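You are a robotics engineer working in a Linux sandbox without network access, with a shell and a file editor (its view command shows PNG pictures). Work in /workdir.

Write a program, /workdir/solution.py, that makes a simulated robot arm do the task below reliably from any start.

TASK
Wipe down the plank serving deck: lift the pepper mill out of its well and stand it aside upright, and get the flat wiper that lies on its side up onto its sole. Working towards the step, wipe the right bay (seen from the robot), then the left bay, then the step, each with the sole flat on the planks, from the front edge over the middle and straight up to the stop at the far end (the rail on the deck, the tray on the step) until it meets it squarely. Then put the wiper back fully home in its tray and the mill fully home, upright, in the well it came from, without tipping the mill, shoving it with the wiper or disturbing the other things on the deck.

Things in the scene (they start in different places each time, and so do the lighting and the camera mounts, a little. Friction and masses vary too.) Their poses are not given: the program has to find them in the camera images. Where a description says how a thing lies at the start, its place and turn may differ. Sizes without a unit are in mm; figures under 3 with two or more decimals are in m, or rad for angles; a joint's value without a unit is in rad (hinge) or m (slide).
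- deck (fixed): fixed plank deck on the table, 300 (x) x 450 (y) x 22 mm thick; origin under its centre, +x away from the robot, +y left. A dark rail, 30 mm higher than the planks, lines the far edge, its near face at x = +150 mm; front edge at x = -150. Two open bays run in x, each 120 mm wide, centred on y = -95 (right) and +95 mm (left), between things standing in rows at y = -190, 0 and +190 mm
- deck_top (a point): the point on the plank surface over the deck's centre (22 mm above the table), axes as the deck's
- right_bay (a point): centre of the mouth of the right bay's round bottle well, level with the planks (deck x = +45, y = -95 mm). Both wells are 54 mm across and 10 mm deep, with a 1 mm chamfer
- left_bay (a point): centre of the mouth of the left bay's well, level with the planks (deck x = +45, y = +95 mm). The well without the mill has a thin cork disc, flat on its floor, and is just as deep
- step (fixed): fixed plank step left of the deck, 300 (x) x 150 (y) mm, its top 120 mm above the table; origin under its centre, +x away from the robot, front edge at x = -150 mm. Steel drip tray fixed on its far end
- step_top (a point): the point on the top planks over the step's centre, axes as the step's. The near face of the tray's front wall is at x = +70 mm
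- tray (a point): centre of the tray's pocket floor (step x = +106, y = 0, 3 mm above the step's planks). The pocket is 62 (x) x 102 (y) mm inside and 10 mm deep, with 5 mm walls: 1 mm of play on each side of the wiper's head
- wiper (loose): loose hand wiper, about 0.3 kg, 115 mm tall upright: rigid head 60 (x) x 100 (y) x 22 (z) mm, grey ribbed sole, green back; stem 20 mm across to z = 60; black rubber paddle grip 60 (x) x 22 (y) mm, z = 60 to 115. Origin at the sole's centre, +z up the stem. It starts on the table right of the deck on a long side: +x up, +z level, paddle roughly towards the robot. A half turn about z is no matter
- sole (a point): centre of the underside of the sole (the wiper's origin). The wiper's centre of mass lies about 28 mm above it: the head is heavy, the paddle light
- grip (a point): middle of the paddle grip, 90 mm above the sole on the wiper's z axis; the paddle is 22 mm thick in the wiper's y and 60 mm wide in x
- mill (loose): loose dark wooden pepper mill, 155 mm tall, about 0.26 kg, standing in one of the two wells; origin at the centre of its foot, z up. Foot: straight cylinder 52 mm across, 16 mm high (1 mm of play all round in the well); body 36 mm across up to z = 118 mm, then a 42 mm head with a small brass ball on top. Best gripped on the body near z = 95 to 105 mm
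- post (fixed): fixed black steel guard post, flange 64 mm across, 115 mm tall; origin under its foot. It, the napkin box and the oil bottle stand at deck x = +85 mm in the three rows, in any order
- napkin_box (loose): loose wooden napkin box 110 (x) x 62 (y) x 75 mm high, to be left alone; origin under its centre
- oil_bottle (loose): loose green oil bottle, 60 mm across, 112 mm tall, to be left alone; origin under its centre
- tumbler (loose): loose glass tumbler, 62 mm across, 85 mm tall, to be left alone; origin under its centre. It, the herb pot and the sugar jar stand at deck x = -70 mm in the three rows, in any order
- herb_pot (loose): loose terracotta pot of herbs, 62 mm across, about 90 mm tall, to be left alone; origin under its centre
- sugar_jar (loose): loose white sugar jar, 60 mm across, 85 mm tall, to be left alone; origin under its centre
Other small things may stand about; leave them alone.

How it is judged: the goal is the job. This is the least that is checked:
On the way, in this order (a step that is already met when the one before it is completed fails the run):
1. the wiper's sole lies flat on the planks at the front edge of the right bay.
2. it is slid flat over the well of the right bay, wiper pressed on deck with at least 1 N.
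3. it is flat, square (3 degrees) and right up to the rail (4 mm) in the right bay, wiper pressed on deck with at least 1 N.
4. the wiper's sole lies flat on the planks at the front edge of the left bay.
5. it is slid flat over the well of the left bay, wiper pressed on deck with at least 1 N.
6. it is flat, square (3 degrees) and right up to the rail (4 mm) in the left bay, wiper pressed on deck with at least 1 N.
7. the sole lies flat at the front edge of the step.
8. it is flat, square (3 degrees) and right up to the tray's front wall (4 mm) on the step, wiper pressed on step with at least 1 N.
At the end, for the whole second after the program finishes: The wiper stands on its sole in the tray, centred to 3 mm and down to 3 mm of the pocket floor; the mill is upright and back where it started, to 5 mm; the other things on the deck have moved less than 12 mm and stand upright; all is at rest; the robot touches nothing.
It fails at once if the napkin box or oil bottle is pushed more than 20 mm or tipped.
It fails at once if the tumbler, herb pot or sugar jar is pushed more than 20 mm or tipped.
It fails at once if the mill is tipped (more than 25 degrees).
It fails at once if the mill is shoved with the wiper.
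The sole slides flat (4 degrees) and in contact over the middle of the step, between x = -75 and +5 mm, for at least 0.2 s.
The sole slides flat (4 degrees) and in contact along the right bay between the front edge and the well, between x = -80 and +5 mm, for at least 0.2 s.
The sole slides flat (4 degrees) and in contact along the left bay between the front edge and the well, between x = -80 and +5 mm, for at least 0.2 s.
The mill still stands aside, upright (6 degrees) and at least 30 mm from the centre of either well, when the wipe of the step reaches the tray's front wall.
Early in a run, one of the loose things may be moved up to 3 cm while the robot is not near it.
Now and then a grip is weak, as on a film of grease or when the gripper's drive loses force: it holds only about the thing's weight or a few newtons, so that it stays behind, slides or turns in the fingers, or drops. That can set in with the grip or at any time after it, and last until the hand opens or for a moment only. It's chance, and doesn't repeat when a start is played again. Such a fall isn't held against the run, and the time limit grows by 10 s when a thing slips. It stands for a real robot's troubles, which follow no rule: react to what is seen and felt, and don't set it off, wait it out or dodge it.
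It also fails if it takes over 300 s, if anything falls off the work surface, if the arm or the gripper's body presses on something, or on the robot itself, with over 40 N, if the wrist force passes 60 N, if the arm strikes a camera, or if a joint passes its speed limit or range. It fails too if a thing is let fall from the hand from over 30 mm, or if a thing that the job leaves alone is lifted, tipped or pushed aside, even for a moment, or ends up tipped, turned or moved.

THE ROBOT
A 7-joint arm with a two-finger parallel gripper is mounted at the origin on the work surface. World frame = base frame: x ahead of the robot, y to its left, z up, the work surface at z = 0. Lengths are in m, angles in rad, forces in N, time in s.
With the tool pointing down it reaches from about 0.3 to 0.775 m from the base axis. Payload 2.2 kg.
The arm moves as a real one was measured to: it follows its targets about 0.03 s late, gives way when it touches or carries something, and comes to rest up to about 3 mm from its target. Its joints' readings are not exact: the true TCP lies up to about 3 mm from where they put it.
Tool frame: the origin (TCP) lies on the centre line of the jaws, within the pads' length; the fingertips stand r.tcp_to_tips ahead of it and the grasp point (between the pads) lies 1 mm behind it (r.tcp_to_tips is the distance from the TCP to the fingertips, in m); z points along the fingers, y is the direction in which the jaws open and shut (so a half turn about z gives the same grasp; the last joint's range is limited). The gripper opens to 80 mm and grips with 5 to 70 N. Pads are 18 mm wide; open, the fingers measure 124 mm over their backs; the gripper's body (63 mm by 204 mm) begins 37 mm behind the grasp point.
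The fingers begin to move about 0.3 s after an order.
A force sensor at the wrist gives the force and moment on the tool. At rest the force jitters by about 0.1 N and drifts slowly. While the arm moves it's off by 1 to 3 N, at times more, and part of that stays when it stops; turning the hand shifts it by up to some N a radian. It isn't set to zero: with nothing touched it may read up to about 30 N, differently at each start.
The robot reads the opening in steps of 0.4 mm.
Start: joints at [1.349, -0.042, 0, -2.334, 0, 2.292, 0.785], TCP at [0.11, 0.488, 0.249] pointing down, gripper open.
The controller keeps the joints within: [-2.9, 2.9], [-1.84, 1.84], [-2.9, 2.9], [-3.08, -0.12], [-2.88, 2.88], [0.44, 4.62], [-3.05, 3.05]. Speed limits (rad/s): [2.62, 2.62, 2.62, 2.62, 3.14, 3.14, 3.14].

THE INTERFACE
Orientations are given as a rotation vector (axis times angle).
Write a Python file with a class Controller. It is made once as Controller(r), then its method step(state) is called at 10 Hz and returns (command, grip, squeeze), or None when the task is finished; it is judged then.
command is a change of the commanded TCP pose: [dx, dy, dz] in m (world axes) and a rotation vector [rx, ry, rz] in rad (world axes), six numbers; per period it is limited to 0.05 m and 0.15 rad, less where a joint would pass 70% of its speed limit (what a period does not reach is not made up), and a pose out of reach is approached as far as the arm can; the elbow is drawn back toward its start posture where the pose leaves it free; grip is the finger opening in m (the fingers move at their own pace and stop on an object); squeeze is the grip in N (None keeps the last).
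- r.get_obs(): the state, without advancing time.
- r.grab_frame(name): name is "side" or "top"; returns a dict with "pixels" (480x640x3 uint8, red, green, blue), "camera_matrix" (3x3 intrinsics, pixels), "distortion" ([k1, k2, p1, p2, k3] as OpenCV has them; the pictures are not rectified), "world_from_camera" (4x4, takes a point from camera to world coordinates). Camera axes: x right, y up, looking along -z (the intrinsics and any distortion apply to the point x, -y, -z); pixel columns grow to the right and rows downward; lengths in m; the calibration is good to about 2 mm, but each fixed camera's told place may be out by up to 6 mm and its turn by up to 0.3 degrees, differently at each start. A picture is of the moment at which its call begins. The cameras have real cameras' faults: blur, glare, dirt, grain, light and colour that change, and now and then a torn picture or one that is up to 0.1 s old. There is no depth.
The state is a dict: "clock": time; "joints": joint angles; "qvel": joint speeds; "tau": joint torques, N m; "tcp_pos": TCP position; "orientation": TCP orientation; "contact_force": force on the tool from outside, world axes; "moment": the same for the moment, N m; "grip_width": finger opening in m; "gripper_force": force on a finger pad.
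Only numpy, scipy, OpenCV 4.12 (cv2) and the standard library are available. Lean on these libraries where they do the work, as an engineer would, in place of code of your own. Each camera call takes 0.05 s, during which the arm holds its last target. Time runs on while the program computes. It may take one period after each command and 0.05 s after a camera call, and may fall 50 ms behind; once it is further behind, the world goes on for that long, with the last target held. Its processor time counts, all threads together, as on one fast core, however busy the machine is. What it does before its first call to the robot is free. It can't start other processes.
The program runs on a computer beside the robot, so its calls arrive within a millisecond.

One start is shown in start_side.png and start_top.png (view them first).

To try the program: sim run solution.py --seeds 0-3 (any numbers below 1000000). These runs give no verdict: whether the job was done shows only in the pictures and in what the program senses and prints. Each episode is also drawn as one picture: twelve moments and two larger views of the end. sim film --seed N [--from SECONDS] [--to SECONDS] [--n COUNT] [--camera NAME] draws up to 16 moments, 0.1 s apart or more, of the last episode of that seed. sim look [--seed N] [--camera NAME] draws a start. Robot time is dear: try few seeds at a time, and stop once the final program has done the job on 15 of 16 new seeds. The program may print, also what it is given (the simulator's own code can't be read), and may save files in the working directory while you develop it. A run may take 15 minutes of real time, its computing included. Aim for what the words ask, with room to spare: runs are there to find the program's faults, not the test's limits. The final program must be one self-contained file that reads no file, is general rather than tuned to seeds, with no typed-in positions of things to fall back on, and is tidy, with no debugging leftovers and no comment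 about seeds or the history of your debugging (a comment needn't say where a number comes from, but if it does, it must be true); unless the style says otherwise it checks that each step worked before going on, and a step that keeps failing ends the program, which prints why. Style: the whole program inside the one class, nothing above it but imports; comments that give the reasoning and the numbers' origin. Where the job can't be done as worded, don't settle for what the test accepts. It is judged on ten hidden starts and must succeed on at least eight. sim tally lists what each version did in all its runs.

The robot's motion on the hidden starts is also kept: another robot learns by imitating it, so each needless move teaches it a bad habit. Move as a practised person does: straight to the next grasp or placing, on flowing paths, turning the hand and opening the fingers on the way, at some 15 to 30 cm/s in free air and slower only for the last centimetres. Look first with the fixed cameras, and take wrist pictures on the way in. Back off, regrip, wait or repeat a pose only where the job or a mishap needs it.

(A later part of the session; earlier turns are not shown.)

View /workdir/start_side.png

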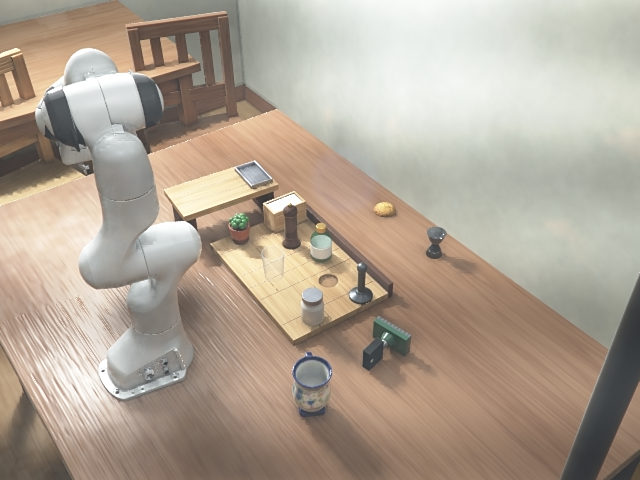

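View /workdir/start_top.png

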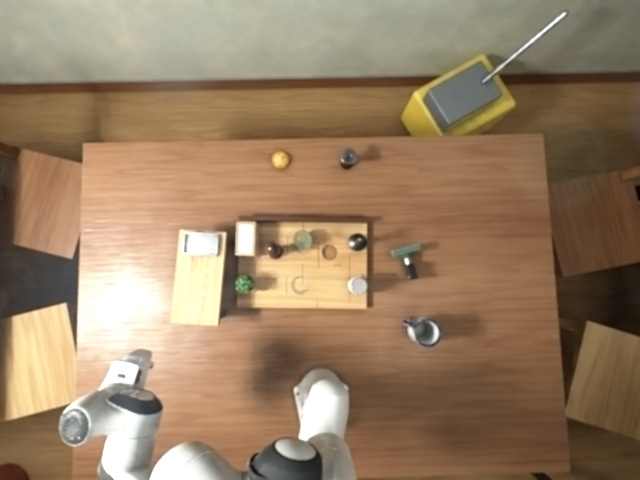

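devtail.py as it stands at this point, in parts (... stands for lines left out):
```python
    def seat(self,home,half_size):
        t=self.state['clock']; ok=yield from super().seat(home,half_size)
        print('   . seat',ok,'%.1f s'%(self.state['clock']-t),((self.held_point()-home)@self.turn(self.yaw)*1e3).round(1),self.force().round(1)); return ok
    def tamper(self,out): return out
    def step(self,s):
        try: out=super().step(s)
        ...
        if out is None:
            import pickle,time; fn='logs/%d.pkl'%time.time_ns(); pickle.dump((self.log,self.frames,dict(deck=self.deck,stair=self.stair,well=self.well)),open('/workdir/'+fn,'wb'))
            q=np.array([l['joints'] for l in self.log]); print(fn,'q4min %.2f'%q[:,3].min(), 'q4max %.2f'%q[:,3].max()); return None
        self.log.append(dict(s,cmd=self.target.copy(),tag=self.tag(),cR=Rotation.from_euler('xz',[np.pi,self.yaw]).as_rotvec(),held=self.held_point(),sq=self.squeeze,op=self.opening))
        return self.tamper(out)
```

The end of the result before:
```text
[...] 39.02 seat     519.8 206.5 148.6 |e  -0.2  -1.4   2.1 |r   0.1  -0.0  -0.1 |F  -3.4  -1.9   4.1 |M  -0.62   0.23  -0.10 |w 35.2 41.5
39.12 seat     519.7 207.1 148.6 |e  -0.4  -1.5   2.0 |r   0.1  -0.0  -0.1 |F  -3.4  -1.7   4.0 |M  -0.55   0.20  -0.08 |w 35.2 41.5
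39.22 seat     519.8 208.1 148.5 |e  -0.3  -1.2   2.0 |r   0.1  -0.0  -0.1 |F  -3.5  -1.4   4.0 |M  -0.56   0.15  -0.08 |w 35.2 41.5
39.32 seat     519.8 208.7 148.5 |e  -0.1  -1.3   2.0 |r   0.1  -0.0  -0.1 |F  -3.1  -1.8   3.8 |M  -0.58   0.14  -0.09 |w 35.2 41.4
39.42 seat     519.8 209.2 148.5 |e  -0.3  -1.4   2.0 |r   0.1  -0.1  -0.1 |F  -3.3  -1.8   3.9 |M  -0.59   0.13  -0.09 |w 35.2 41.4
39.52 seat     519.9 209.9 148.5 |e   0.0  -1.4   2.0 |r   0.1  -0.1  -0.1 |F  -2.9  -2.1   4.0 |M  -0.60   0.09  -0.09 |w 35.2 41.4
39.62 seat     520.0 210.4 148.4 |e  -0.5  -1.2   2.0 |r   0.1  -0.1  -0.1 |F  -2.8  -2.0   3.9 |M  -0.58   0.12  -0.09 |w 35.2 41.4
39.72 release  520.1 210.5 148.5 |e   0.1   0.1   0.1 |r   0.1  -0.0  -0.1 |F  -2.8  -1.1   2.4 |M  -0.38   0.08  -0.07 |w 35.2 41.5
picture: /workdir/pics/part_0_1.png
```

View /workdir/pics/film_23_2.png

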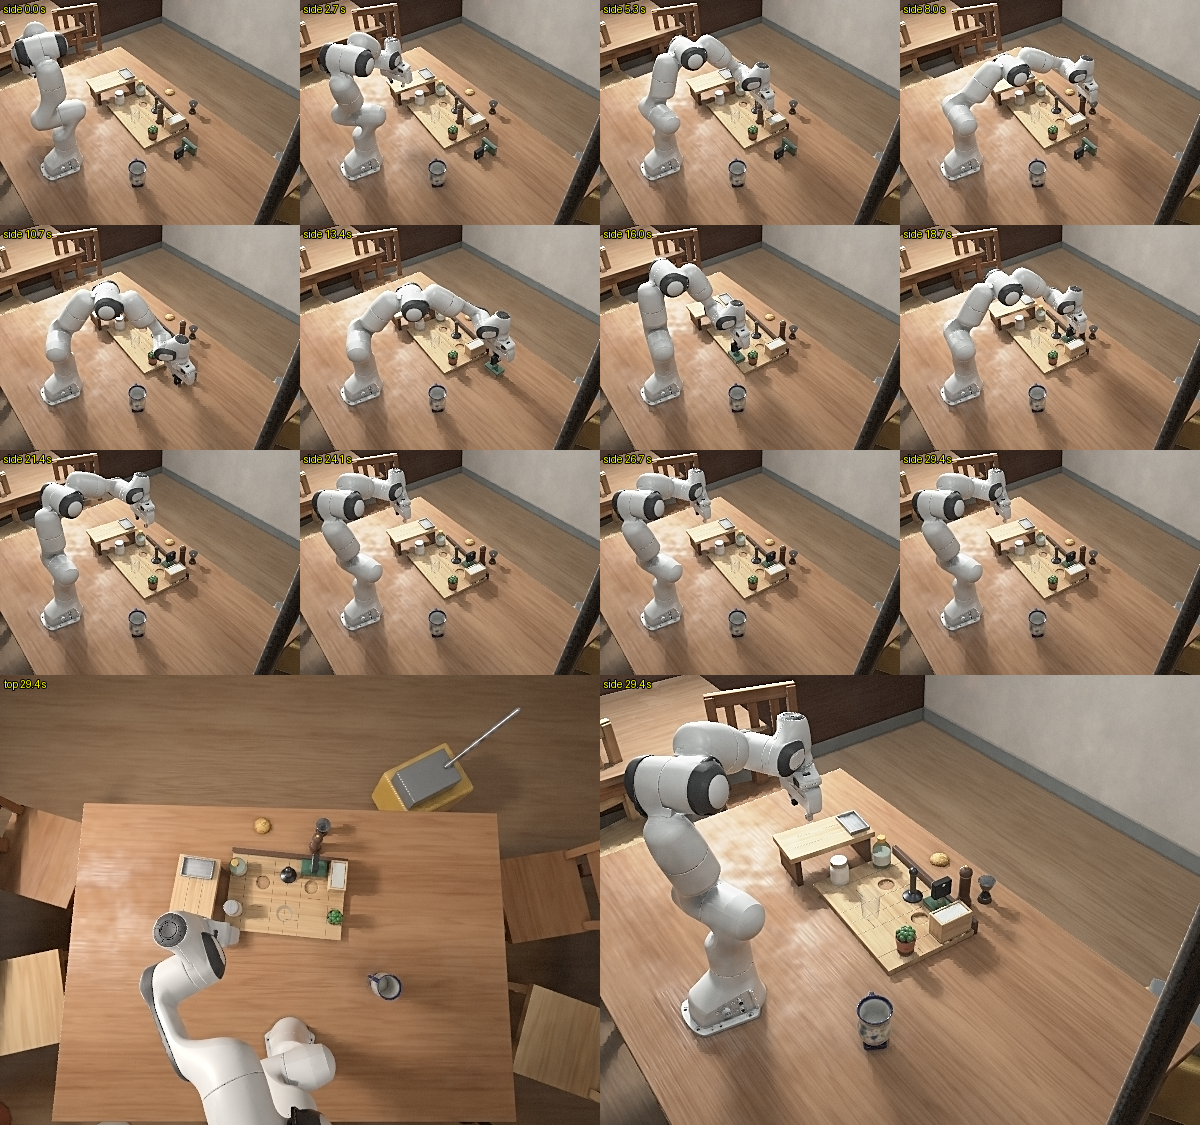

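```bash
cd /workdir; cat > wz.py <<'E'
import pickle,sys,numpy as np,cv2
from solution import *
from off import R
T=[]
for fn in sys.argv[1:]:
  log,fr,info=pickle.load(open(fn,'rb'))
  fr=[f for f in fr if f[0]=='wiper' and len(f[2])==1]
  for f in fr[1:2]+fr[-2:]:
    c=Controller(R(f[2])); c.camera_fix=f[3][2]; v=c.look(['side'],len(f[2]['side']))[0]; pose=f[3][1] if f[1]['grip_width']<.03 else f[3][0]
    u=c.project(v,pose[None,:3]+[0,0,.035])[0].astype(int); Z=5; sl=np.s_[u[1]-31:u[1]+31,u[0]-31:u[0]+31]
    im=cv2.resize(np.mean([a['pixels'] for a in f[2]['side']],0).astype(np.uint8)[sl][...,::-1],None,fx=Z,fy=Z,interpolation=cv2.INTER_NEAREST)
    g=cv2.resize(((v.picture[sl][...,1]-v.picture[sl][...,0])*400+128).clip(0,255).astype(np.uint8),None,fx=Z,fy=Z,interpolation=cv2.INTER_NEAREST); g=cv2.cvtColor(g,8)
    for a in c.project(v,c.visible(v,'wiper',pose)@c.turn(pose[3]).T+pose[:3]): cv2.line(g,*((a-u+31.5)*Z-.5).round().astype(int),(0,0,255))
    T.append(np.hstack([im,g]))
while len(T)%3: T.append(T[0]*0)
cv2.imwrite('pics/o.png',np.vstack([np.hstack(T[i:i+3]) for i in range(0,len(T),3)]))
E
python3 wz.py logs/1799222607667204149.pkl logs/1799222596856996770.pkl logs/1799222599841088537.pkl logs/1799222470352522484.pkl
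```

View /workdir/pics/o.png

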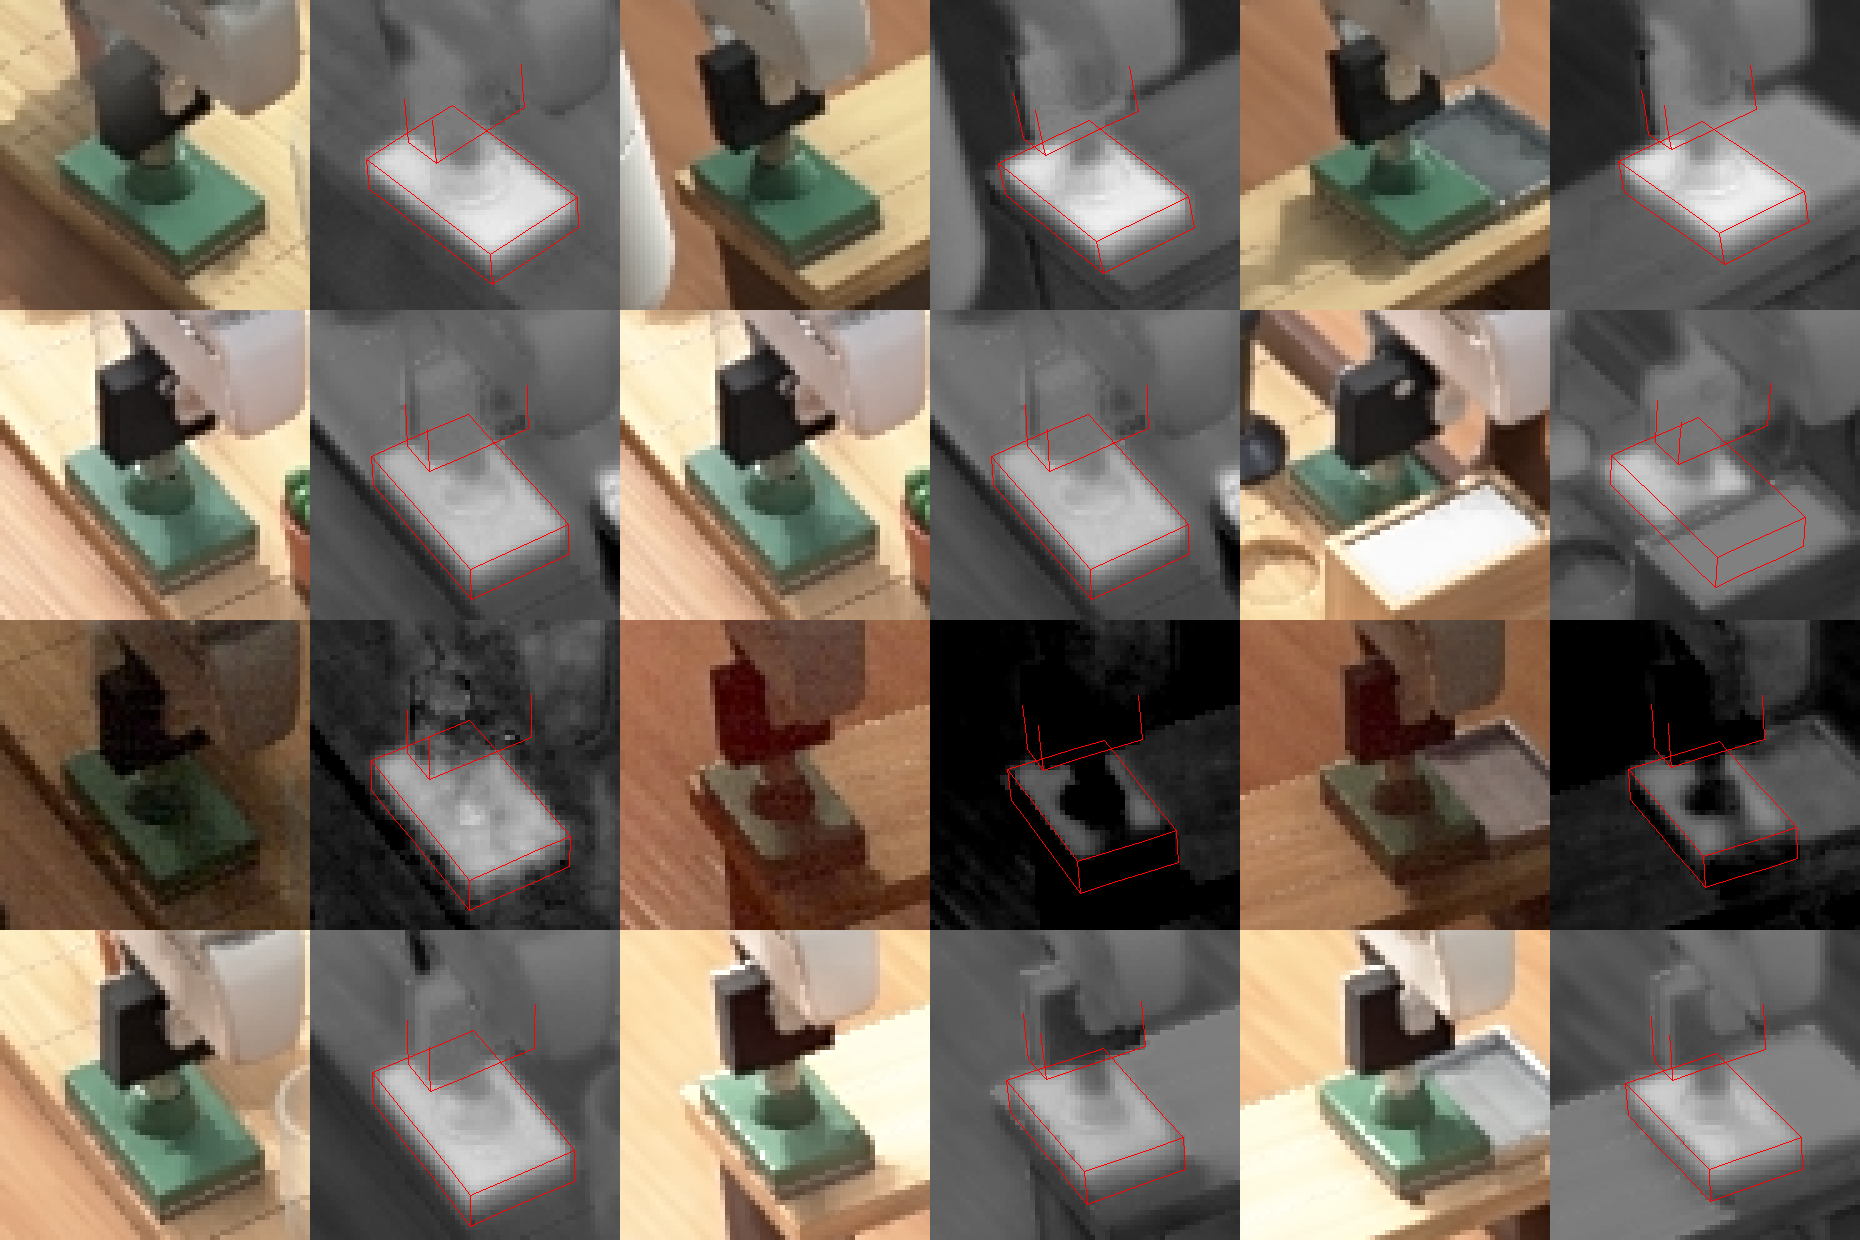

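```bash
cd /workdir; cat > ed.py <<'E'
s=open('solution.py').read()
def rep(a,b):
    global s
    assert s.count(a)>=1,a
    s=s.replace(a,b)
def between(a,b,new):
    global s
    i=s.index(a); j=s.index(b,i); s=s[:i]+new+s[j:]
def save(): open('solution.py','w').write(s)
E
python3 - <<'E'
from ed import *
rep("    PRESS_DEPTH = 0.003\n","""    PRESS_DEPTH = 0.003
    # A leading edge that digs in makes the sole judder, so it is eased by 1 mm in its 60.
    TOE_UP = np.radians(0.9)

    # The wiper's green head and black paddle as boxes (mm). Lying, its origin is taken on the
    # table under the sole, with the paddle towards -x.
    WIPER_PARTS = {"wiper": [((-30, -50, 0), (30, 50, 22)), ((-30, -11, 60), (30, 11, 115))],
                   "lying wiper": [((-22, -50, 0), (0, 50, 60)), ((-115, -11, 0), (-60, 11, 60))]}
""")
rep("        self.held_width = None                  # finger","        self.tilt = self.wanted_tilt = 0.0      # and its toe-up pitch\n        self.held_width = None                  # finger")
rep("        self.wiper_lies = True\n","        self.wiper_lies, self.step_wiped = True, False\n        self.frames_of_boxes = self.box_frames()\n")
between("    def command(self","    def move(",'''    def command(self, target, yaw=None):
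        yaw = self.yaw if yaw is None else yaw
        tilt = self.tilt + np.clip(self.wanted_tilt - self.tilt, -0.004, 0.004)
        turn = self.attitude(yaw, tilt) * self.attitude(self.yaw, self.tilt).inv()
        change = np.r_[target - self.target, turn.as_rotvec()]
        self.target, self.yaw, self.tilt = np.array(target), yaw, tilt
        return change

    @staticmethod
    def attitude(yaw, tilt):
        return Rotation.from_euler("xyz", [np.pi, -tilt, yaw])

''')
rep("self.turn(yaw) @ (self.in_hand * [1, -1, -1])","self.attitude(yaw, self.wanted_tilt).apply(self.in_hand)")
between("    def nearest_yaw","    @staticmethod\n    def resample",'''    def nearest_yaw(self, yaw):
        """A half turn gives the same grasp; this is the one nearer to the way the deck faces."""
        return self.deck[3] + (yaw - self.deck[3] + np.pi / 2) % np.pi - np.pi / 2

''')
rep("""        # Either finger may lead, so the hand takes the nearer of the two ways round.
        yield from self.reach(grip, self.nearest_yaw(self.deck[3]), squeeze=40.0)""","        yield from self.reach(grip, self.deck[3], squeeze=40.0)")
rep("route, self.nearest_yaw(lane[3]), blend=blend,\n                             last_speed","route, lane[3], blend=blend, last_speed")
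rep("""        if seen is not None:
            self.anchor(seen)

    def right_wiper""","""        if seen is not None:
            self.anchor(seen)
        self.wanted_tilt = self.TOE_UP

    def right_wiper""")
rep("""            yield self.command(self.target)
        self.tare()

    def touch""","""            yield self.command(self.target)
        self.wanted_tilt = 0.0
        self.tare()

    def touch""")
rep("""        if direction[2] < 0:
            self.tare()
        before, stalls = self.force() @ direction, 0
""","""        readings, stalls = [], 0
""")
rep("""            miss = point - self.held_point()
            gap""","""            readings.append(np.r_[self.state["contact_force"], self.state["moment"]])
            miss = point - self.held_point()
            gap""")
rep("""            if stalls > 1 or (stalls and before - self.force() @ direction > 2.5):
                return True
""","""            usual = np.median(readings[:-1] or readings, axis=0)
            resistance = (usual[:3] - self.state["contact_force"]) @ direction
            if stalls > 1 or (stalls and resistance > 2.5):
                if direction[2] < 0 and len(readings) > 3:      # the best zero the sensor gets
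                    self.rest_force, self.rest_moment = usual[:3], usual[3:]
                return True
""")
between("    def wipe_step_and_stow","    # ------------------------------------------------------------------ handling the mill",'''    def wipe_step_and_stow(self):
        home = self.at(self.stair, self.TRAY_X, 0, self.TRAY_FLOOR)
        lane = np.r_[self.at(self.stair, 0, 0, self.STEP_TOP), self.stair[3]]
        if self.lost:
            yield from self.find_wiper()
            if self.step_wiped and np.linalg.norm(self.wiper[:3] - home) < 0.003:
                self.recheck_mill()
                return
        # The pocket leaves 1 mm each way. The stroke supplies both measures: x from touching the
        # tray's wall, y from seeing wiper and step with one camera, whose error then drops out.
        # So if the wiper misses the pocket while firmly held, the stroke is what is repeated.
        for _ in range(2):
            yield from self.wipe(lane, stop_x=0.070)
            self.step_wiped = True
            self.see_held_wiper(frames=2)
            hop = self.STEP_TOP + 0.030
            route = [self.at(self.stair, 0.032, 0, hop), self.at(self.stair, self.TRAY_X, 0, hop),
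                     home + (self.SOCKET_DEPTH + self.HOVER) * self.UP]
            yield from self.move(route, blend=0.012, last_speed=self.TOUCH_SPEED)
            if (yield from self.seat_wiper(home)):
                yield from self.release(0.066, meanwhile=self.recheck_mill)
                return
        raise self.Mishap("the wiper will not go down into the tray")

    def return_mill(self):
        if self.lost:
            yield from self.find_mill()
        if np.linalg.norm(self.mill[:3] - self.well) > 0.004:
            yield from self.take_mill()
            hover = self.well + (self.SOCKET_DEPTH + self.HOVER) * self.UP
            yield from self.carry_mill(self.mill[:3], hover)
            yield from self.seat_mill()
            yield from self.release(0.066)
        clear = np.r_[self.target[:2], max(self.target[2], self.WELL_FLOOR + 0.185)]
        yield from self.move([clear])
        self.mill = np.r_[self.well, 0.0]
        seen, score = self.locate(self.look(["side"]), "mill", self.mill, 0.02)
        if score > 0.35 and np.linalg.norm(seen[:3] - self.well) > 0.005:
            raise self.Mishap("the mill is seen off its well")

''')
rep("    def recheck_mill(self):",'''    def seat_mill(self):
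        """Lowers the mill into its well. If it lands on the rim, a look tells which way to go."""
        for _ in range(3):
            if not (yield from self.touch(self.well, -self.UP, self.SOCKET_DEPTH)):
                raise self.Mishap("the mill slid in the fingers")
            here = self.held_point()
            if here[2] < self.WELL_FLOOR + 0.003:
                return
            views = self.look(["side"], 2)
            seen, _ = self.locate(views, "mill", np.r_[here, 0.0], 0.02)
            self.anchor(self.refine(views, "mill's foot", seen, may_turn=False)[:3])
            up = (self.SOCKET_DEPTH + self.HOVER) * self.UP
            yield from self.move([np.r_[self.held_point()[:2], self.WELL_FLOOR] + up,
                                  self.well + up])
        yield from self.touch(self.well, -self.UP, self.SOCKET_DEPTH)
        raise self.Mishap("the mill will not go down into its well")

    def recheck_mill(self):''')
rep("np.linalg.norm(seen[:2] - self.mill[:2]) > 0.004","np.linalg.norm(seen[:2] - self.mill[:2]) > 0.005")
between("    def take_wiper(self):","        if self.wiper_lies:",'''    def find_wiper(self):
        kind, self.wiper = yield from self.find({"wiper": np.pi / 2, "lying wiper": np.pi},
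                                                self.wiper, least_score=0.4)
        self.wiper_lies = kind == "lying wiper"

    def take_wiper(self):
        if self.lost:
            yield from self.find_wiper()
''')
rep("score > 0.22 and","score > 0.4 and")
rep("score > 0.25 else None","score > 0.4 else None")
rep("0.15, 0.7, 0.2)","0.15, 0.7, 0.35)")
rep("0.13, 0.2, 0.17)","0.13, 0.2, 0.15)")
rep("""        short = (end - self.held_point()) @ ahead
        if not met or abs(short) > 0.005:""","""        short = (end - self.held_point()) @ ahead
        if not met or not -0.009 < short < 0.005:""")
rep("int((2 * self.HOVER + depth) / stride) + 3","int((2 * self.HOVER + depth) / stride) + 4")
between("    def seat(self","    def check_held",'''    def seat_wiper(self, home):
        """Lowers the wiper into the tray; True once it stands firmly on the pocket's floor.

        If it lands on the rim, the wrist's moment tells on which side it is borne, and it is
        slid away from that side until it sinks in.
        """
        rim = np.inf
        for _ in range(30):
            if self.held_point()[2] < rim - 0.0015:
                if not (yield from self.touch(home, -self.UP, self.SOCKET_DEPTH)):
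                    raise self.Mishap("the wiper slid in the fingers")
                rim = self.held_point()[2]
                if rim < home[2] + 0.0025:
                    return True
            # The sensor's moments were found to be about the wrist, 0.21 m above the TCP.
            arm = self.held_point() - self.state["tcp_pos"] - 0.21 * self.UP
            moment = self.state["moment"] - self.rest_moment - np.cross(arm, self.force())
            side = np.cross(self.UP, moment)
            away = -0.0008 * side / (np.linalg.norm(side) + 1e-9)
            yield self.command(np.r_[(self.target + away)[:2], self.state["tcp_pos"][2] - 0.002])
            self.check_held()
        return False

''')
rep("self.surface(pose, first) == pose[2]","abs(self.surface(pose, first) - pose[2]) < 0.004")
rep("self.surface(pose, kind) == z","abs(self.surface(pose, kind) - z) < 0.004")
rep("""        if (np.abs(self.within(self.stair, pose[:3])[:2]) < [0.15, 0.075]).all():
            return self.STEP_TOP
""","""        on_step = self.within(self.stair, pose[:3])[:2]
        if np.linalg.norm(on_step - [self.TRAY_X, 0]) < 0.006:
            return self.TRAY_FLOOR
        if (np.abs(on_step) < [0.15, 0.075]).all():
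            return self.STEP_TOP
""")
# search with colour
between("        cell = 0.003\n","        kernel = np.ones",'''        cell = 0.003
        frame = self.wire_frame(kind, self.UP, guess)[:, :3]
        plane = guess[2] + frame[:, 2].mean()
        radius = np.linalg.norm(frame[:, :2], axis=1).max()
        margin = int((radius + np.ptp(frame[:, 2]) + 0.01) / cell)
        span = int(reach / cell)
        steps = int(np.ceil(swing * radius / (2 * cell)))
        yaws = guess[3] + np.linspace(-swing, swing, 2 * steps + 1)
        parts = [self.box(*part)[:, :3] for part in self.WIPER_PARTS.get(kind, [])]
        maps = []
        for view in views:
            corner = np.r_[guess[:2] - (span + margin) * cell, plane]
            field = self.overhead(view, corner, cell, 2 * (span + margin) + 1)[..., :2 + len(parts)]
            eye = self.camera(view)[1]

            def cells(points, yaw):
                rays = points @ self.turn(yaw).T + guess[:3] - eye
                return (eye + rays * (plane - eye[2]) / rays[..., 2:] - guess[:3])[..., :2] / cell

            scores = []
            for yaw in yaws:
                ends = cells(self.visible(view, kind, np.r_[guess[:3], yaw]), yaw) + margin
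                lines = np.zeros((2 * margin + 1, 2 * margin + 1, 2), np.float32)
                angles = 2 * np.arctan2(*(ends[:, 1] - ends[:, 0]).T[::-1])
                for (a, b), angle in zip(np.round(ends).astype(int), angles):
                    cv2.line(lines, a, b, (np.cos(angle), np.sin(angle)))
                layers = [lines / np.count_nonzero(lines.any(axis=2))]
                for part in parts:
                    outline = cv2.convexHull(np.round(cells(part, yaw) + margin).astype(np.int32))
                    patch = cv2.fillConvexPoly(np.zeros(lines.shape[:2], np.float32), outline, 1)
                    layers.append(0.25 * patch / patch.sum())
                template = np.dstack(layers).astype(np.float32)
                scores.append(cv2.matchTemplate(field, template, cv2.TM_CCORR))
            maps.append(scores)

''')
rep("    def refine(self",'''    def overhead(self, view, corner, cell, size):
        """A level square redrawn from above: edge direction (two layers), greenness, darkness."""
        turn, eye = self.camera(view)
        to_camera = turn.T @ np.c_[[cell, 0, 0], [0, cell, 0], corner - eye]
        grid = cv2.initUndistortRectifyMap(view.matrix, view.distortion, np.linalg.inv(to_camera),
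                                           np.eye(3), (size, size), cv2.CV_32FC1)
        flat = cv2.remap(view.picture, *grid, cv2.INTER_LINEAR, borderMode=cv2.BORDER_REPLICATE)
        flat = cv2.GaussianBlur(flat, (0, 0), 0.7)
        gx, gy = cv2.Sobel(flat, -1, 1, 0), cv2.Sobel(flat, -1, 0, 1)
        energy = (gx * gx + gy * gy).sum(axis=2)
        edges = np.dstack([(gy * gy - gx * gx).sum(axis=2), -2 * (gx * gy).sum(axis=2)])
        edges /= (energy + 0.5 * cv2.blur(energy, (21, 21)) + 0.015)[..., None]
        edges -= cv2.blur(edges, (15, 15))      # takes out the wood's grain
        tints = np.dstack([(flat[..., 1] - flat[..., 0]) / 0.15, -flat[..., 1] / 0.4])
        return np.dstack([edges, np.tanh(tints - cv2.blur(tints, (51, 51)))])

    def refine(self''')
rep("""        The views may disagree by `slack` cells; each gets its own pose. The score is about 0.3
        to 0.6 on the thing and under 0.2 elsewhere.""","""        They score about 0.3 to 0.6 on the thing and 0.2 elsewhere; the wiper's green and black
        add up to 0.5. The views may disagree by `slack` cells, and each gets its own pose.""")
rep("frame = self.wire_frame(kind, sight)","frame = self.wire_frame(kind, sight, pose)")
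between("    def wire_frame(self","        # The robot's foot plate",'''    def box_frames(self):
        """The angular things' wire frames. Sizes are the task's, but for the rail's width and the
        step's thickness, which were measured in the pictures."""
        box, ring = self.box, self.ring
        head, paddle = self.WIPER_PARTS["wiper"]
        frames = {
            "deck": [box((-150, -225, 0), (150, 225, 22), lambda x, y, z: x < 149 or z > 21),
                     box((150, -225, 0), (164, 225, 52), lambda x, y, z: z > 51 or abs(y) > 224),
                     ring((45, 95, 22), 27.5, self.UP), ring((45, -95, 22), 27.5, self.UP)],
            "step": [box((-150, -75, 102), (150, 75, 120)),
                     box((70, -56, 120), (142, 56, 133), lambda x, y, z: z > 132)],
            # The ribs blur the head's lower edges, and the hand hides the paddle's upper ones.
            "wiper": [box(*head, lambda x, y, z: z > 1), box(*paddle, lambda x, y, z: z < 114)],
            "lying wiper": [box(*part) for part in self.WIPER_PARTS["lying wiper"]]}
        return {kind: np.vstack(rows) for kind, rows in frames.items()}

    def wire_frame(self, kind, sight, pose):
        """Short edge pieces as rows: two ends (m) and the normals of the two faces that meet."""
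        if kind in self.frames_of_boxes:
            return self.frames_of_boxes[kind]
        line = self.line
        if "mill" in kind:      # a round thing's outline depends on where it is seen from
            across = np.cross(self.UP, sight + [1e-6, 0, 0])
            across /= np.linalg.norm(across)
            sunk = 10 if pose[2] == self.WELL_FLOOR else 0
            body = np.arange(38, 111 if kind == "mill" else 57, 18)[:, None] * self.UP
            rows = [self.ring((0, 0, sunk), 26),
                    line(body + 18 * across, sight), line(body - 18 * across, sight)]
            if kind == "mill":
                angles = np.linspace(-0.2, np.pi + 0.2, 7)[:, None]
                head = np.cos(angles) * across + np.sin(angles) * np.cross(sight, across)
                rows.append(line(131 * self.UP + 21 * head, sight))
            return np.vstack(rows)
''')
rep("""        # The robot's foot plate, 10 mm high: its front from above, its back and near side aslant.""","""        # The robot's foot plate, traced from the mean of many pictures. From above its front is
        # seen, from the side its back and near edge.""")
save()
E
python3 - <<'E'
s=open('/workdir/devtail.py').read()
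i=s.index("    def seat("); j=s.index("    def tamper")
s=s[:i]+'''    def seat_wiper(self,home):
        t=self.state['clock']; ok=yield from super().seat_wiper(home)
        print('   . seat',ok,'%.1f s'%(self.state['clock']-t),((self.held_point()-home)@self.turn(self.yaw)*1e3).round(1),self.force().round(1)); return ok
    def seat_mill(self):
        t=self.state['clock']; yield from super().seat_mill()
        print('   . seat mill %.1f s'%(self.state['clock']-t),((self.held_point()-self.well)@self.turn(self.yaw)*1e3).round(1),self.force().round(1))
    def move(self,route,*a,**k):
        n=len(self.log); yield from super().move(route,*a,**k)
        if k.get('height'):
            L=self.log[n+2:]; F=np.array([l['contact_force'] for l in L])-self.rest_force; M=np.array([l['moment'] for l in L])-self.rest_moment
            print('   . stroke Fz %.1f sd %.1f min %.1f mu %.2f cop %.0f'%(F[:,2].mean(),F[:,2].std(),F[:,2].min(),-F[:,0].mean()/F[:,2].mean(),1e3*(-.308*F[:,0].mean()-M[:,1].mean())/F[:,2].mean()))
'''+s[j:]
s=s.replace("Rotation.from_euler('xz',[np.pi,self.yaw])","self.attitude(self.yaw,self.tilt)")
open('/workdir/devtail.py','w').write(s)
E
OMP_NUM_THREADS=1 python3 off.py && ./rd.sh 1-4
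```

```text
0 [0.27, 0.37, 0.62, 0.2, 0.51, 0.51, 0.51, 0.58] [0.48  0.098 0.    0.09 ] [ 49.289 101.768] [0.21 0.1 ] 0.0 0.96
1 [0.31, 0.44, 0.7, 0.25, 0.52, 0.52, 0.61, 0.59] [ 0.507 -0.052  0.    -0.099] [ 49.913 104.466] [0.21  0.105] 0.0 0.93
2 [0.33, 0.45, 0.71, 0.49, 0.33, 0.49, 0.6, 0.43] [ 0.547 -0.044  0.    -0.084] [ 49.903 -87.545] [-0.24 -0.09] 0.0 0.92
3 [0.28, 0.42, 0.65, 0.54, 0.16, 0.54, 0.58, 0.52] [ 0.509  0.08   0.    -0.046] [ 44.969 -94.21 ] [ 0.21  -0.095] 0.0 0.91
4 [0.34, 0.49, 0.7, 0.25, 0.52, 0.52, 0.58, 0.49] [ 0.499 -0.032  0.     0.017] [43.871 94.28 ] [0.21  0.095] 0.0 0.92
5 [0.33, 0.44, 0.7, 0.57, 0.2, 0.57, 0.56, 0.42] [ 0.533  0.024  0.    -0.081] [ 43.8  -95.38] [ 0.21  -0.095] 0.0 0.94
6 [0.28, 0.44, 0.79, 0.33, 0.5, 0.5, 0.6, 0.52] [ 0.437 -0.082  0.    -0.026] [43.401 94.899] [0.21  0.095] 0.0 0.91
7 [0.31, 0.47, 0.72, 0.57, 0.24, 0.57, 0.61, 0.55] [ 0.446  0.023  0.    -0.054] [ 51.059 -87.102] [ 0.21 -0.09] 0.0 0.92
8 [0.34, 0.46, 0.71, 0.25, 0.51, 0.51, 0.6, 0.54] [ 0.442 -0.015  0.     0.056] [44.787 95.343] [0.21  0.095] 0.0 0.94
9 [0.29, 0.39, 0.62, 0.24, 0.42, 0.42, 0.59, 0.51] [0.455 0.081 0.    0.055] [43.897 94.748] [0.21  0.105] 0.0 0.93
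10 [0.34, 0.43, 0.66, 0.32, 0.48, 0.48, 0.57, 0.5] [ 0.473 -0.038  0.    -0.07 ] [46.631 92.221] [0.21 0.09] 0.0 0.96
11 [0.27, 0.5, 0.69, 0.53, 0.28, 0.53, 0.6, 0.53] [ 0.482  0.08   0.    -0.047] [ 43.801 -95.083] [ 0.21 -0.1 ] 0.0 0.98
12 [0.27, 0.21, 0.54, 0.27, 0.36, 0.36, 0.58, 0.51] [ 0.515  0.087  0.    -0.092] [44.688 93.719] [0.21 0.09] 0.0 0.97
13 [0.27, 0.46, 0.68, 0.25, 0.41, 0.41, 0.59, 0.58] [ 0.461  0.125  0.    -0.062] [ 49.181 104.296] [0.21  0.105] 0.0 0.95
14 [0.27, 0.46, 0.64, 0.27, 0.49, 0.49, 0.56, 0.52] [ 0.444 -0.082  0.     0.074] [44.063 93.803] [0.21 0.09] 0.0 0.93
15 [0.31, 0.49, 0.69, 0.58, 0.28, 0.58, 0.57, 0.54] [ 0.509  0.094  0.    -0.092] [ 44.18  -95.873] [ 0.21  -0.095] 0.0 0.94
seed 1: ran (77.83 s, 1.07 s of it while the program computed)
  peaks (forces smoothed over 0.04 s; joint_speed as a share of its limit): {'wrist_N': 11.54, 'joint_speed': 0.37}
  printed:
       . deck [0.48  0.098 0.    0.09 ] step [0.387 0.411 0.    0.077] wiper [ 0.042 -0.358  0.   ] -0.07 well [0.0493 0.1018 0.012 ] aside [0.21 0.1  0.  ]
    7.3 s, mill aside: done
       . 9.1 lying wiper 1 score 0.70 d [ 0.3 -0.2  0.  -0.2] hand [0. 0. 0.]
       . 13.0 wiper 1 score 0.67 d [ 3.1 -1.1  0.   0. ] hand [-3.6  1.2 97.6]
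       . 16.0 wiper 1 score 0.65 d [-0.4  1.3  0.   0. ] hand [-0.6  2.3 97.2]
       . stroke Fz 10.2 sd 0.9 min 8.8 mu 0.28 cop -5
    Wiped with 10.4 N; met the stop +0.9 mm from where it was seen.
    18.6 s, right bay: done
       . 21.4 wiper 1 score 0.61 d [0.2 0.7 0.  0. ] hand [-0.5  1.  97.2]
       . stroke Fz 10.0 sd 0.8 min 8.8 mu 0.28 cop -10
    Wiped with 10.2 N; met the stop +0.8 mm from where it was seen.
    23.9 s, left bay: done
       . 26.7 wiper 1 score 0.65 d [ 1.  -2.6  0.   0. ] hand [ 0.2  0.3 97.2]
       . stroke Fz 9.6 sd 0.4 min 8.9 mu 0.31 cop 1
    Wiped with 9.5 N; met the stop +1.2 mm from where it was seen.
       . 28.8 wiper 1 score 0.57 d [-0.2 -1.   0.   0. ] hand [ 1.   3.  97.2]
       . seat True 1.3 s [1.2 2.5 0.6] [-0.1 -2.   6.2]
       . 31.4 mill 2 score 0.46 d [-5.5 -6.   0.   0. ] hand [0. 0. 0.]
    The mill has moved by 0.008 m.
    31.8 s, step and tray: done
       . 36.7 mill 1 score 0.38 d [-5.2 -9.   0.   0. ] hand [  0.9   0.7 126.9]
       . 37.8 mill 1 score 0.41 d [-5.2 -9.2  0.   0. ] hand [ -4.4   9.2 126.9]
       . 38.9 mill 1 score 0.33 d [-3.2 -8.8  0.   0. ] hand [-10.2  17.8 126.9]
    40.0 s, mill home: the mill will not go down into its well
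       . 40.5 mill 1 score 0.30 d [13.4 27.4  0.   0. ] hand [0. 0. 0.]
       . 43.2 mill 2 score 0.39 d [23.6 35.3  0.   0. ] hand [0. 0. 0.]
       . 43.2 mill 2 score 0.39 d [14.1 27.   0.   0. ] hand [0. 0. 0.]
       . 43.2 mill 2 score 0.42 d [17.3 26.   0.   0. ] hand [0. 0. 0.]
       . 48.7 mill 1 score 0.38 d [-5.6 -9.4  0.   0. ] hand [  0.5   0.7 127. ]
       . 49.8 mill 1 score 0.41 d [-5.2 -9.5  0.   0. ] hand [ -5.7   9.3 127. ]
       . 50.9 mill 1 score 0.34 d [ -3.9 -10.4   0.    0. ] hand [-11.4  18.4 127. ]
    52.0 s, mill home: the mill will not go down into its well
       . 52.5 mill 1 score 0.31 d [13.1 27.5  0.   0. ] hand [0. 0. 0.]
       . 55.2 mill 2 score 0.39 d [23.1 33.9  0.   0. ] hand [0. 0. 0.]
       . 55.2 mill 2 score 0.38 d [14.8 27.4  0.   0. ] hand [0. 0. 0.]
       . 55.2 mill 2 score 0.42 d [17.8 29.   0.   0. ] hand [0. 0. 0.]
       . 60.7 mill 1 score 0.39 d [-5.3 -9.4  0.   0. ] hand [  0.5   0.8 127. ]
       . 61.8 mill 1 score 0.41 d [-5.  -8.7  0.   0. ] hand [ -5.5   9.4 127. ]
       . 62.9 mill 1 score 0.33 d [-4.4 -9.8  0.   0. ] hand [-10.9  18.  127. ]
    64.0 s, mill home: the mill will not go down into its well
       . 64.5 mill 1 score 0.32 d [13.5 27.7  0.   0. ] hand [0. 0. 0.]
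       . 67.2 mill 2 score 0.39 d [23.5 34.4  0.   0. ] hand [0. 0. 0.]
       . 67.2 mill 2 score 0.38 d [15.  27.4  0.   0. ] hand [0. 0. 0.]
       . 67.2 mill 2 score 0.42 d [17.7 28.7  0.   0. ] hand [0. 0. 0.]
       . 72.7 mill 1 score 0.38 d [-5.4 -9.6  0.   0. ] hand [  0.5   0.7 127. ]
       . 73.8 mill 1 score 0.41 d [-5.6 -8.9  0.   0. ] hand [ -5.5   9.3 127. ]
       . 74.9 mill 1 score 0.35 d [ -4.2 -10.6   0.    0. ] hand [-11.6  18.1 127. ]
    76.0 s, mill home: the mill will not go down into its well
    Stopped: 'mill home' failed 4 times.
    logs/1799222844461206049.pkl q4min -2.92 q4max -1.49
seed 2: ran (40.93 s, 1.03 s of it while the program computed)
  peaks (forces smoothed over 0.04 s; joint_speed as a share of its limit): {'wrist_N': 11.11, 'joint_speed': 0.44}
  printed:
       . deck [ 0.533  0.024  0.    -0.081] step [ 0.509  0.352  0.    -0.129] wiper [ 0.071 -0.356  0.   ] 0.1 well [ 0.0438 -0.0954  0.012 ] aside [ 0.21  -0.095  0.   ]
    8.1 s, mill aside: done
       . 9.3 lying wiper 1 score 0.77 d [ 0.2  0.5  0.  -0.1] hand [0. 0. 0.]
       . 13.2 wiper 1 score 0.68 d [-2.4 -1.3  0.   0. ] hand [-4.3  1.1 97.5]
       . 16.3 wiper 1 score 0.58 d [1.1 1.8 0.  0. ] hand [-6.7  2.3 97.1]
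       . stroke Fz 9.7 sd 0.6 min 8.9 mu 0.31 cop -1
    Wiped with 9.8 N; met the stop +0.5 mm from where it was seen.
    18.9 s, right bay: done
       . 21.7 wiper 1 score 0.53 d [ 0.1 -0.2  0.   0. ] hand [-5.1  0.4 97.1]
       . stroke Fz 9.9 sd 0.5 min 9.0 mu 0.29 cop -10
    Wiped with 10.0 N; met the stop +0.6 mm from where it was seen.
    24.2 s, left bay: done
       . 27.0 wiper 1 score 0.53 d [0.9 0.8 0.  0. ] hand [-4.4  0.6 97.1]
       . stroke Fz 9.5 sd 0.5 min 8.3 mu 0.32 cop -3
    Wiped with 9.3 N; met the stop +1.0 mm from where it was seen.
       . 29.1 wiper 1 score 0.63 d [-1.7 -1.   0.   0. ] hand [-3.4 -0.3 97.2]
       . seat True 1.7 s [1.7 4.9 0.5] [-0.9 -1.4  6.5]
       . 32.1 mill 2 score 0.32 d [ 1.2 -1.5  0.   0. ] hand [0. 0. 0.]
    32.5 s, step and tray: done
       . seat mill 0.9 s [ 0.8  0.3 -0.3] [-0.8 -0.2  3.8]
       . 39.6 mill 1 score 0.51 d [ 0.  -0.2  0.   0. ] hand [0. 0. 0.]
    39.6 s, mill home: done
    Finished.
    logs/1799222806930009363.pkl q4min -2.78 q4max -1.34
seed 3: ran (43.28 s, 1.02 s of it while the program computed)
  peaks (forces smoothed over 0.04 s; joint_speed as a share of its limit): {'wrist_N': 12.17, 'joint_speed': 0.43}
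  printed:
       . deck [ 0.499 -0.032  0.     0.017] step [ 0.418  0.287  0.    -0.019] wiper [ 0.058 -0.348  0.   ] 0.01 well [0.0439 0.0943 0.012 ] aside [0.21  0.095 0.   ]
    7.6 s, mill aside: done
       . 9.4 lying wiper 1 score 0.79 d [0.3 0.4 0.  0.1] hand [0. 0. 0.]
       . 13.3 wiper 1 score 0.65 d [ 0.7 -0.   0.   0. ] hand [-4.2  1.1 97.7]
    13.8 s, right bay: it has slipped out of the fingers
       . 14.3 wiper 1 score 0.74 d [-3.2 -0.6  0.  -0.1] hand [0. 0. 0.]
       . 16.0 wiper 1 score 0.63 d [ 1.  -0.9  0.   0. ] hand [ 0.1  1.2 98. ]
       . 19.1 wiper 1 score 0.64 d [-0.2  0.1  0.   0. ] hand [ 1.1  2.1 97.6]
       . stroke Fz 10.0 sd 0.7 min 8.6 mu 0.29 cop -6
    Wiped with 10.1 N; met the stop +0.8 mm from where it was seen.
    21.6 s, right bay: done
       . 24.4 wiper 1 score 0.59 d [-0.1  0.2  0.   0. ] hand [ 1.3  2.  97.5]
       . stroke Fz 10.2 sd 0.8 min 8.4 mu 0.29 cop -9
    Wiped with 10.5 N; met the stop +0.4 mm from where it was seen.
    27.0 s, left bay: done
       . 29.9 wiper 1 score 0.60 d [ 0.8 -0.4  0.   0. ] hand [ 1.9  1.8 97.3]
       . stroke Fz 10.4 sd 0.5 min 9.4 mu 0.28 cop -8
    Wiped with 10.2 N; met the stop +1.4 mm from where it was seen.
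       . 31.9 wiper 1 score 0.59 d [-1.5 -1.6  0.   0. ] hand [ 2.5  2.2 97.3]
       . seat True 1.7 s [2.1 3.9 0.4] [-1.6 -1.9  7.9]
       . 34.9 mill 2 score 0.42 d [-0.2 -0.3  0.   0. ] hand [0. 0. 0.]
    35.3 s, step and tray: done
       . seat mill 0.9 s [ 0.8  0.3 -0.3] [-0.4 -0.3  4.1]
       . 41.9 mill 1 score 0.49 d [ 0.1 -0.9  0.   0. ] hand [0. 0. 0.]
    41.9 s, mill home: done
    Finished.
    logs/1799222816271022712.pkl q4min -2.89 q4max -1.51
seed 4: ran (79.34 s, 0.99 s of it while the program computed)
  peaks (forces smoothed over 0.04 s; joint_speed as a share of its limit): {'wrist_N': 10.83, 'joint_speed': 0.45}
  printed:
       . deck [ 0.547 -0.044  0.    -0.084] step [ 0.524  0.28   0.    -0.12 ] wiper [ 0.069 -0.352  0.   ] -0.0 well [ 0.0499 -0.0875  0.012 ] aside [-0.24 -0.09  0.  ]
    8.9 s, mill aside: done
       . 10.1 lying wiper 1 score 0.80 d [-0.2 -0.1  0.  -0.1] hand [0. 0. 0.]
       . 13.9 wiper 1 score 0.56 d [ 0.8 -2.6  0.   0. ] hand [-3.7  1.2 97.4]
       . 17.1 wiper 1 score 0.58 d [ 2.2 -0.4  0.   0. ] hand [-2.7  3.7 97. ]
       . stroke Fz 9.1 sd 0.5 min 8.2 mu 0.25 cop -17
    Wiped with 9.3 N; met the stop +0.9 mm from where it was seen.
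    19.6 s, right bay: done
       . 22.4 wiper 1 score 0.53 d [0.6 0.7 0.  0. ] hand [-0.2  4.  96.9]
       . stroke Fz 9.2 sd 0.4 min 8.4 mu 0.28 cop -11
    Wiped with 9.3 N; met the stop +0.8 mm from where it was seen.
    25.0 s, left bay: done
       . 27.8 wiper 1 score 0.49 d [1.7 1.  0.  0. ] hand [ 0.7  3.3 96.9]
       . stroke Fz 9.8 sd 0.5 min 8.7 mu 0.25 cop -14
    Wiped with 9.6 N; met the stop +1.7 mm from where it was seen.
       . 29.8 wiper 1 score 0.55 d [-0.8 -1.5  0.   0. ] hand [ 1.8  2.  96.9]
       . seat True 1.6 s [1.7 3.8 0.5] [-0.7 -1.6  7.3]
       . 32.7 mill 2 score 0.53 d [-4.1 -3.9  0.   0. ] hand [0. 0. 0.]
    The mill has moved by 0.006 m.
    33.1 s, step and tray: done
       . 39.4 mill 1 score 0.41 d [-7.2 -7.1  0.   0. ] hand [  0.7   0.3 127.7]
       . 40.5 mill 1 score 0.39 d [-7.4 -7.7  0.   0. ] hand [ -5.8   8.3 127.7]
       . 41.6 mill 1 score 0.38 d [-7.8 -7.9  0.   0. ] hand [-12.1  16.9 127.7]
    42.7 s, mill home: the mill will not go down into its well
       . 43.2 mill 1 score 0.34 d [18.9 22.6  0.   0. ] hand [0. 0. 0.]
       . 46.0 mill 2 score 0.36 d [23.6 22.7  0.   0. ] hand [0. 0. 0.]
       . 46.0 mill 2 score 0.44 d [19.6 22.8  0.   0. ] hand [0. 0. 0.]
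       . 46.0 mill 2 score 0.46 d [20.1 23.   0.   0. ] hand [0. 0. 0.]
       . 50.7 mill 1 score 0.39 d [-7.4 -8.1  0.   0. ] hand [  0.6   1.2 126.9]
       . 51.8 mill 1 score 0.42 d [-7.2 -7.4  0.   0. ] hand [ -5.5  10.2 126.9]
       . 52.9 mill 1 score 0.35 d [-7.8 -7.7  0.   0. ] hand [-11.8  18.5 126.9]
    54.0 s, mill home: the mill will not go down into its well
       . 54.5 mill 1 score 0.31 d [14.3 16.6  0.   0. ] hand [0. 0. 0.]
       . 57.3 mill 2 score 0.35 d [24.  25.5  0.   0. ] hand [0. 0. 0.]
       . 57.3 mill 2 score 0.42 d [20.4 23.5  0.   0. ] hand [0. 0. 0.]
       . 57.3 mill 2 score 0.44 d [21.6 24.3  0.   0. ] hand [0. 0. 0.]
       . 62.9 mill 1 score 0.40 d [-6.8 -7.6  0.   0. ] hand [  0.5   1.2 126.9]
       . 64.0 mill 1 score 0.40 d [-7.2 -7.8  0.   0. ] hand [ -5.6   9.5 126.9]
       . 65.1 mill 1 score 0.34 d [-7.1 -8.1  0.   0. ] hand [-11.8  18.  126.9]
    66.2 s, mill home: the mill will not go down into its well
       . 66.7 mill 1 score 0.33 d [21.7 22.9  0.   0. ] hand [0. 0. 0.]
       . 69.5 mill 2 score 0.35 d [24.3 22.9  0.   0. ] hand [0. 0. 0.]
       . 69.5 mill 2 score 0.42 d [19.9 22.2  0.   0. ] hand [0. 0. 0.]
       . 69.5 mill 2 score 0.44 d [22.1 23.9  0.   0. ] hand [0. 0. 0.]
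       . 74.2 mill 1 score 0.37 d [-6.8 -8.1  0.   0. ] hand [  0.5   1.4 126.9]
       . 75.3 mill 1 score 0.37 d [-7.  -7.9  0.   0. ] hand [ -5.7   9.8 126.9]
       . 76.4 mill 1 score 0.29 d [-7.5 -8.4  0.   0. ] hand [-12.1  18.1 126.9]
    77.5 s, mill home: the mill will not go down into its well
    Stopped: 'mill home' failed 4 times.
    logs/1799222844549688381.pkl q4min -2.97 q4max -1.35
seed 1 drawn, picture: /workdir/pics/film_27_1.png
seed 2 drawn, picture: /workdir/pics/film_27_2.png
seed 3 drawn, picture: /workdir/pics/film_27_3.png
seed 4 drawn, picture: /workdir/pics/film_27_4.png
4 run
```

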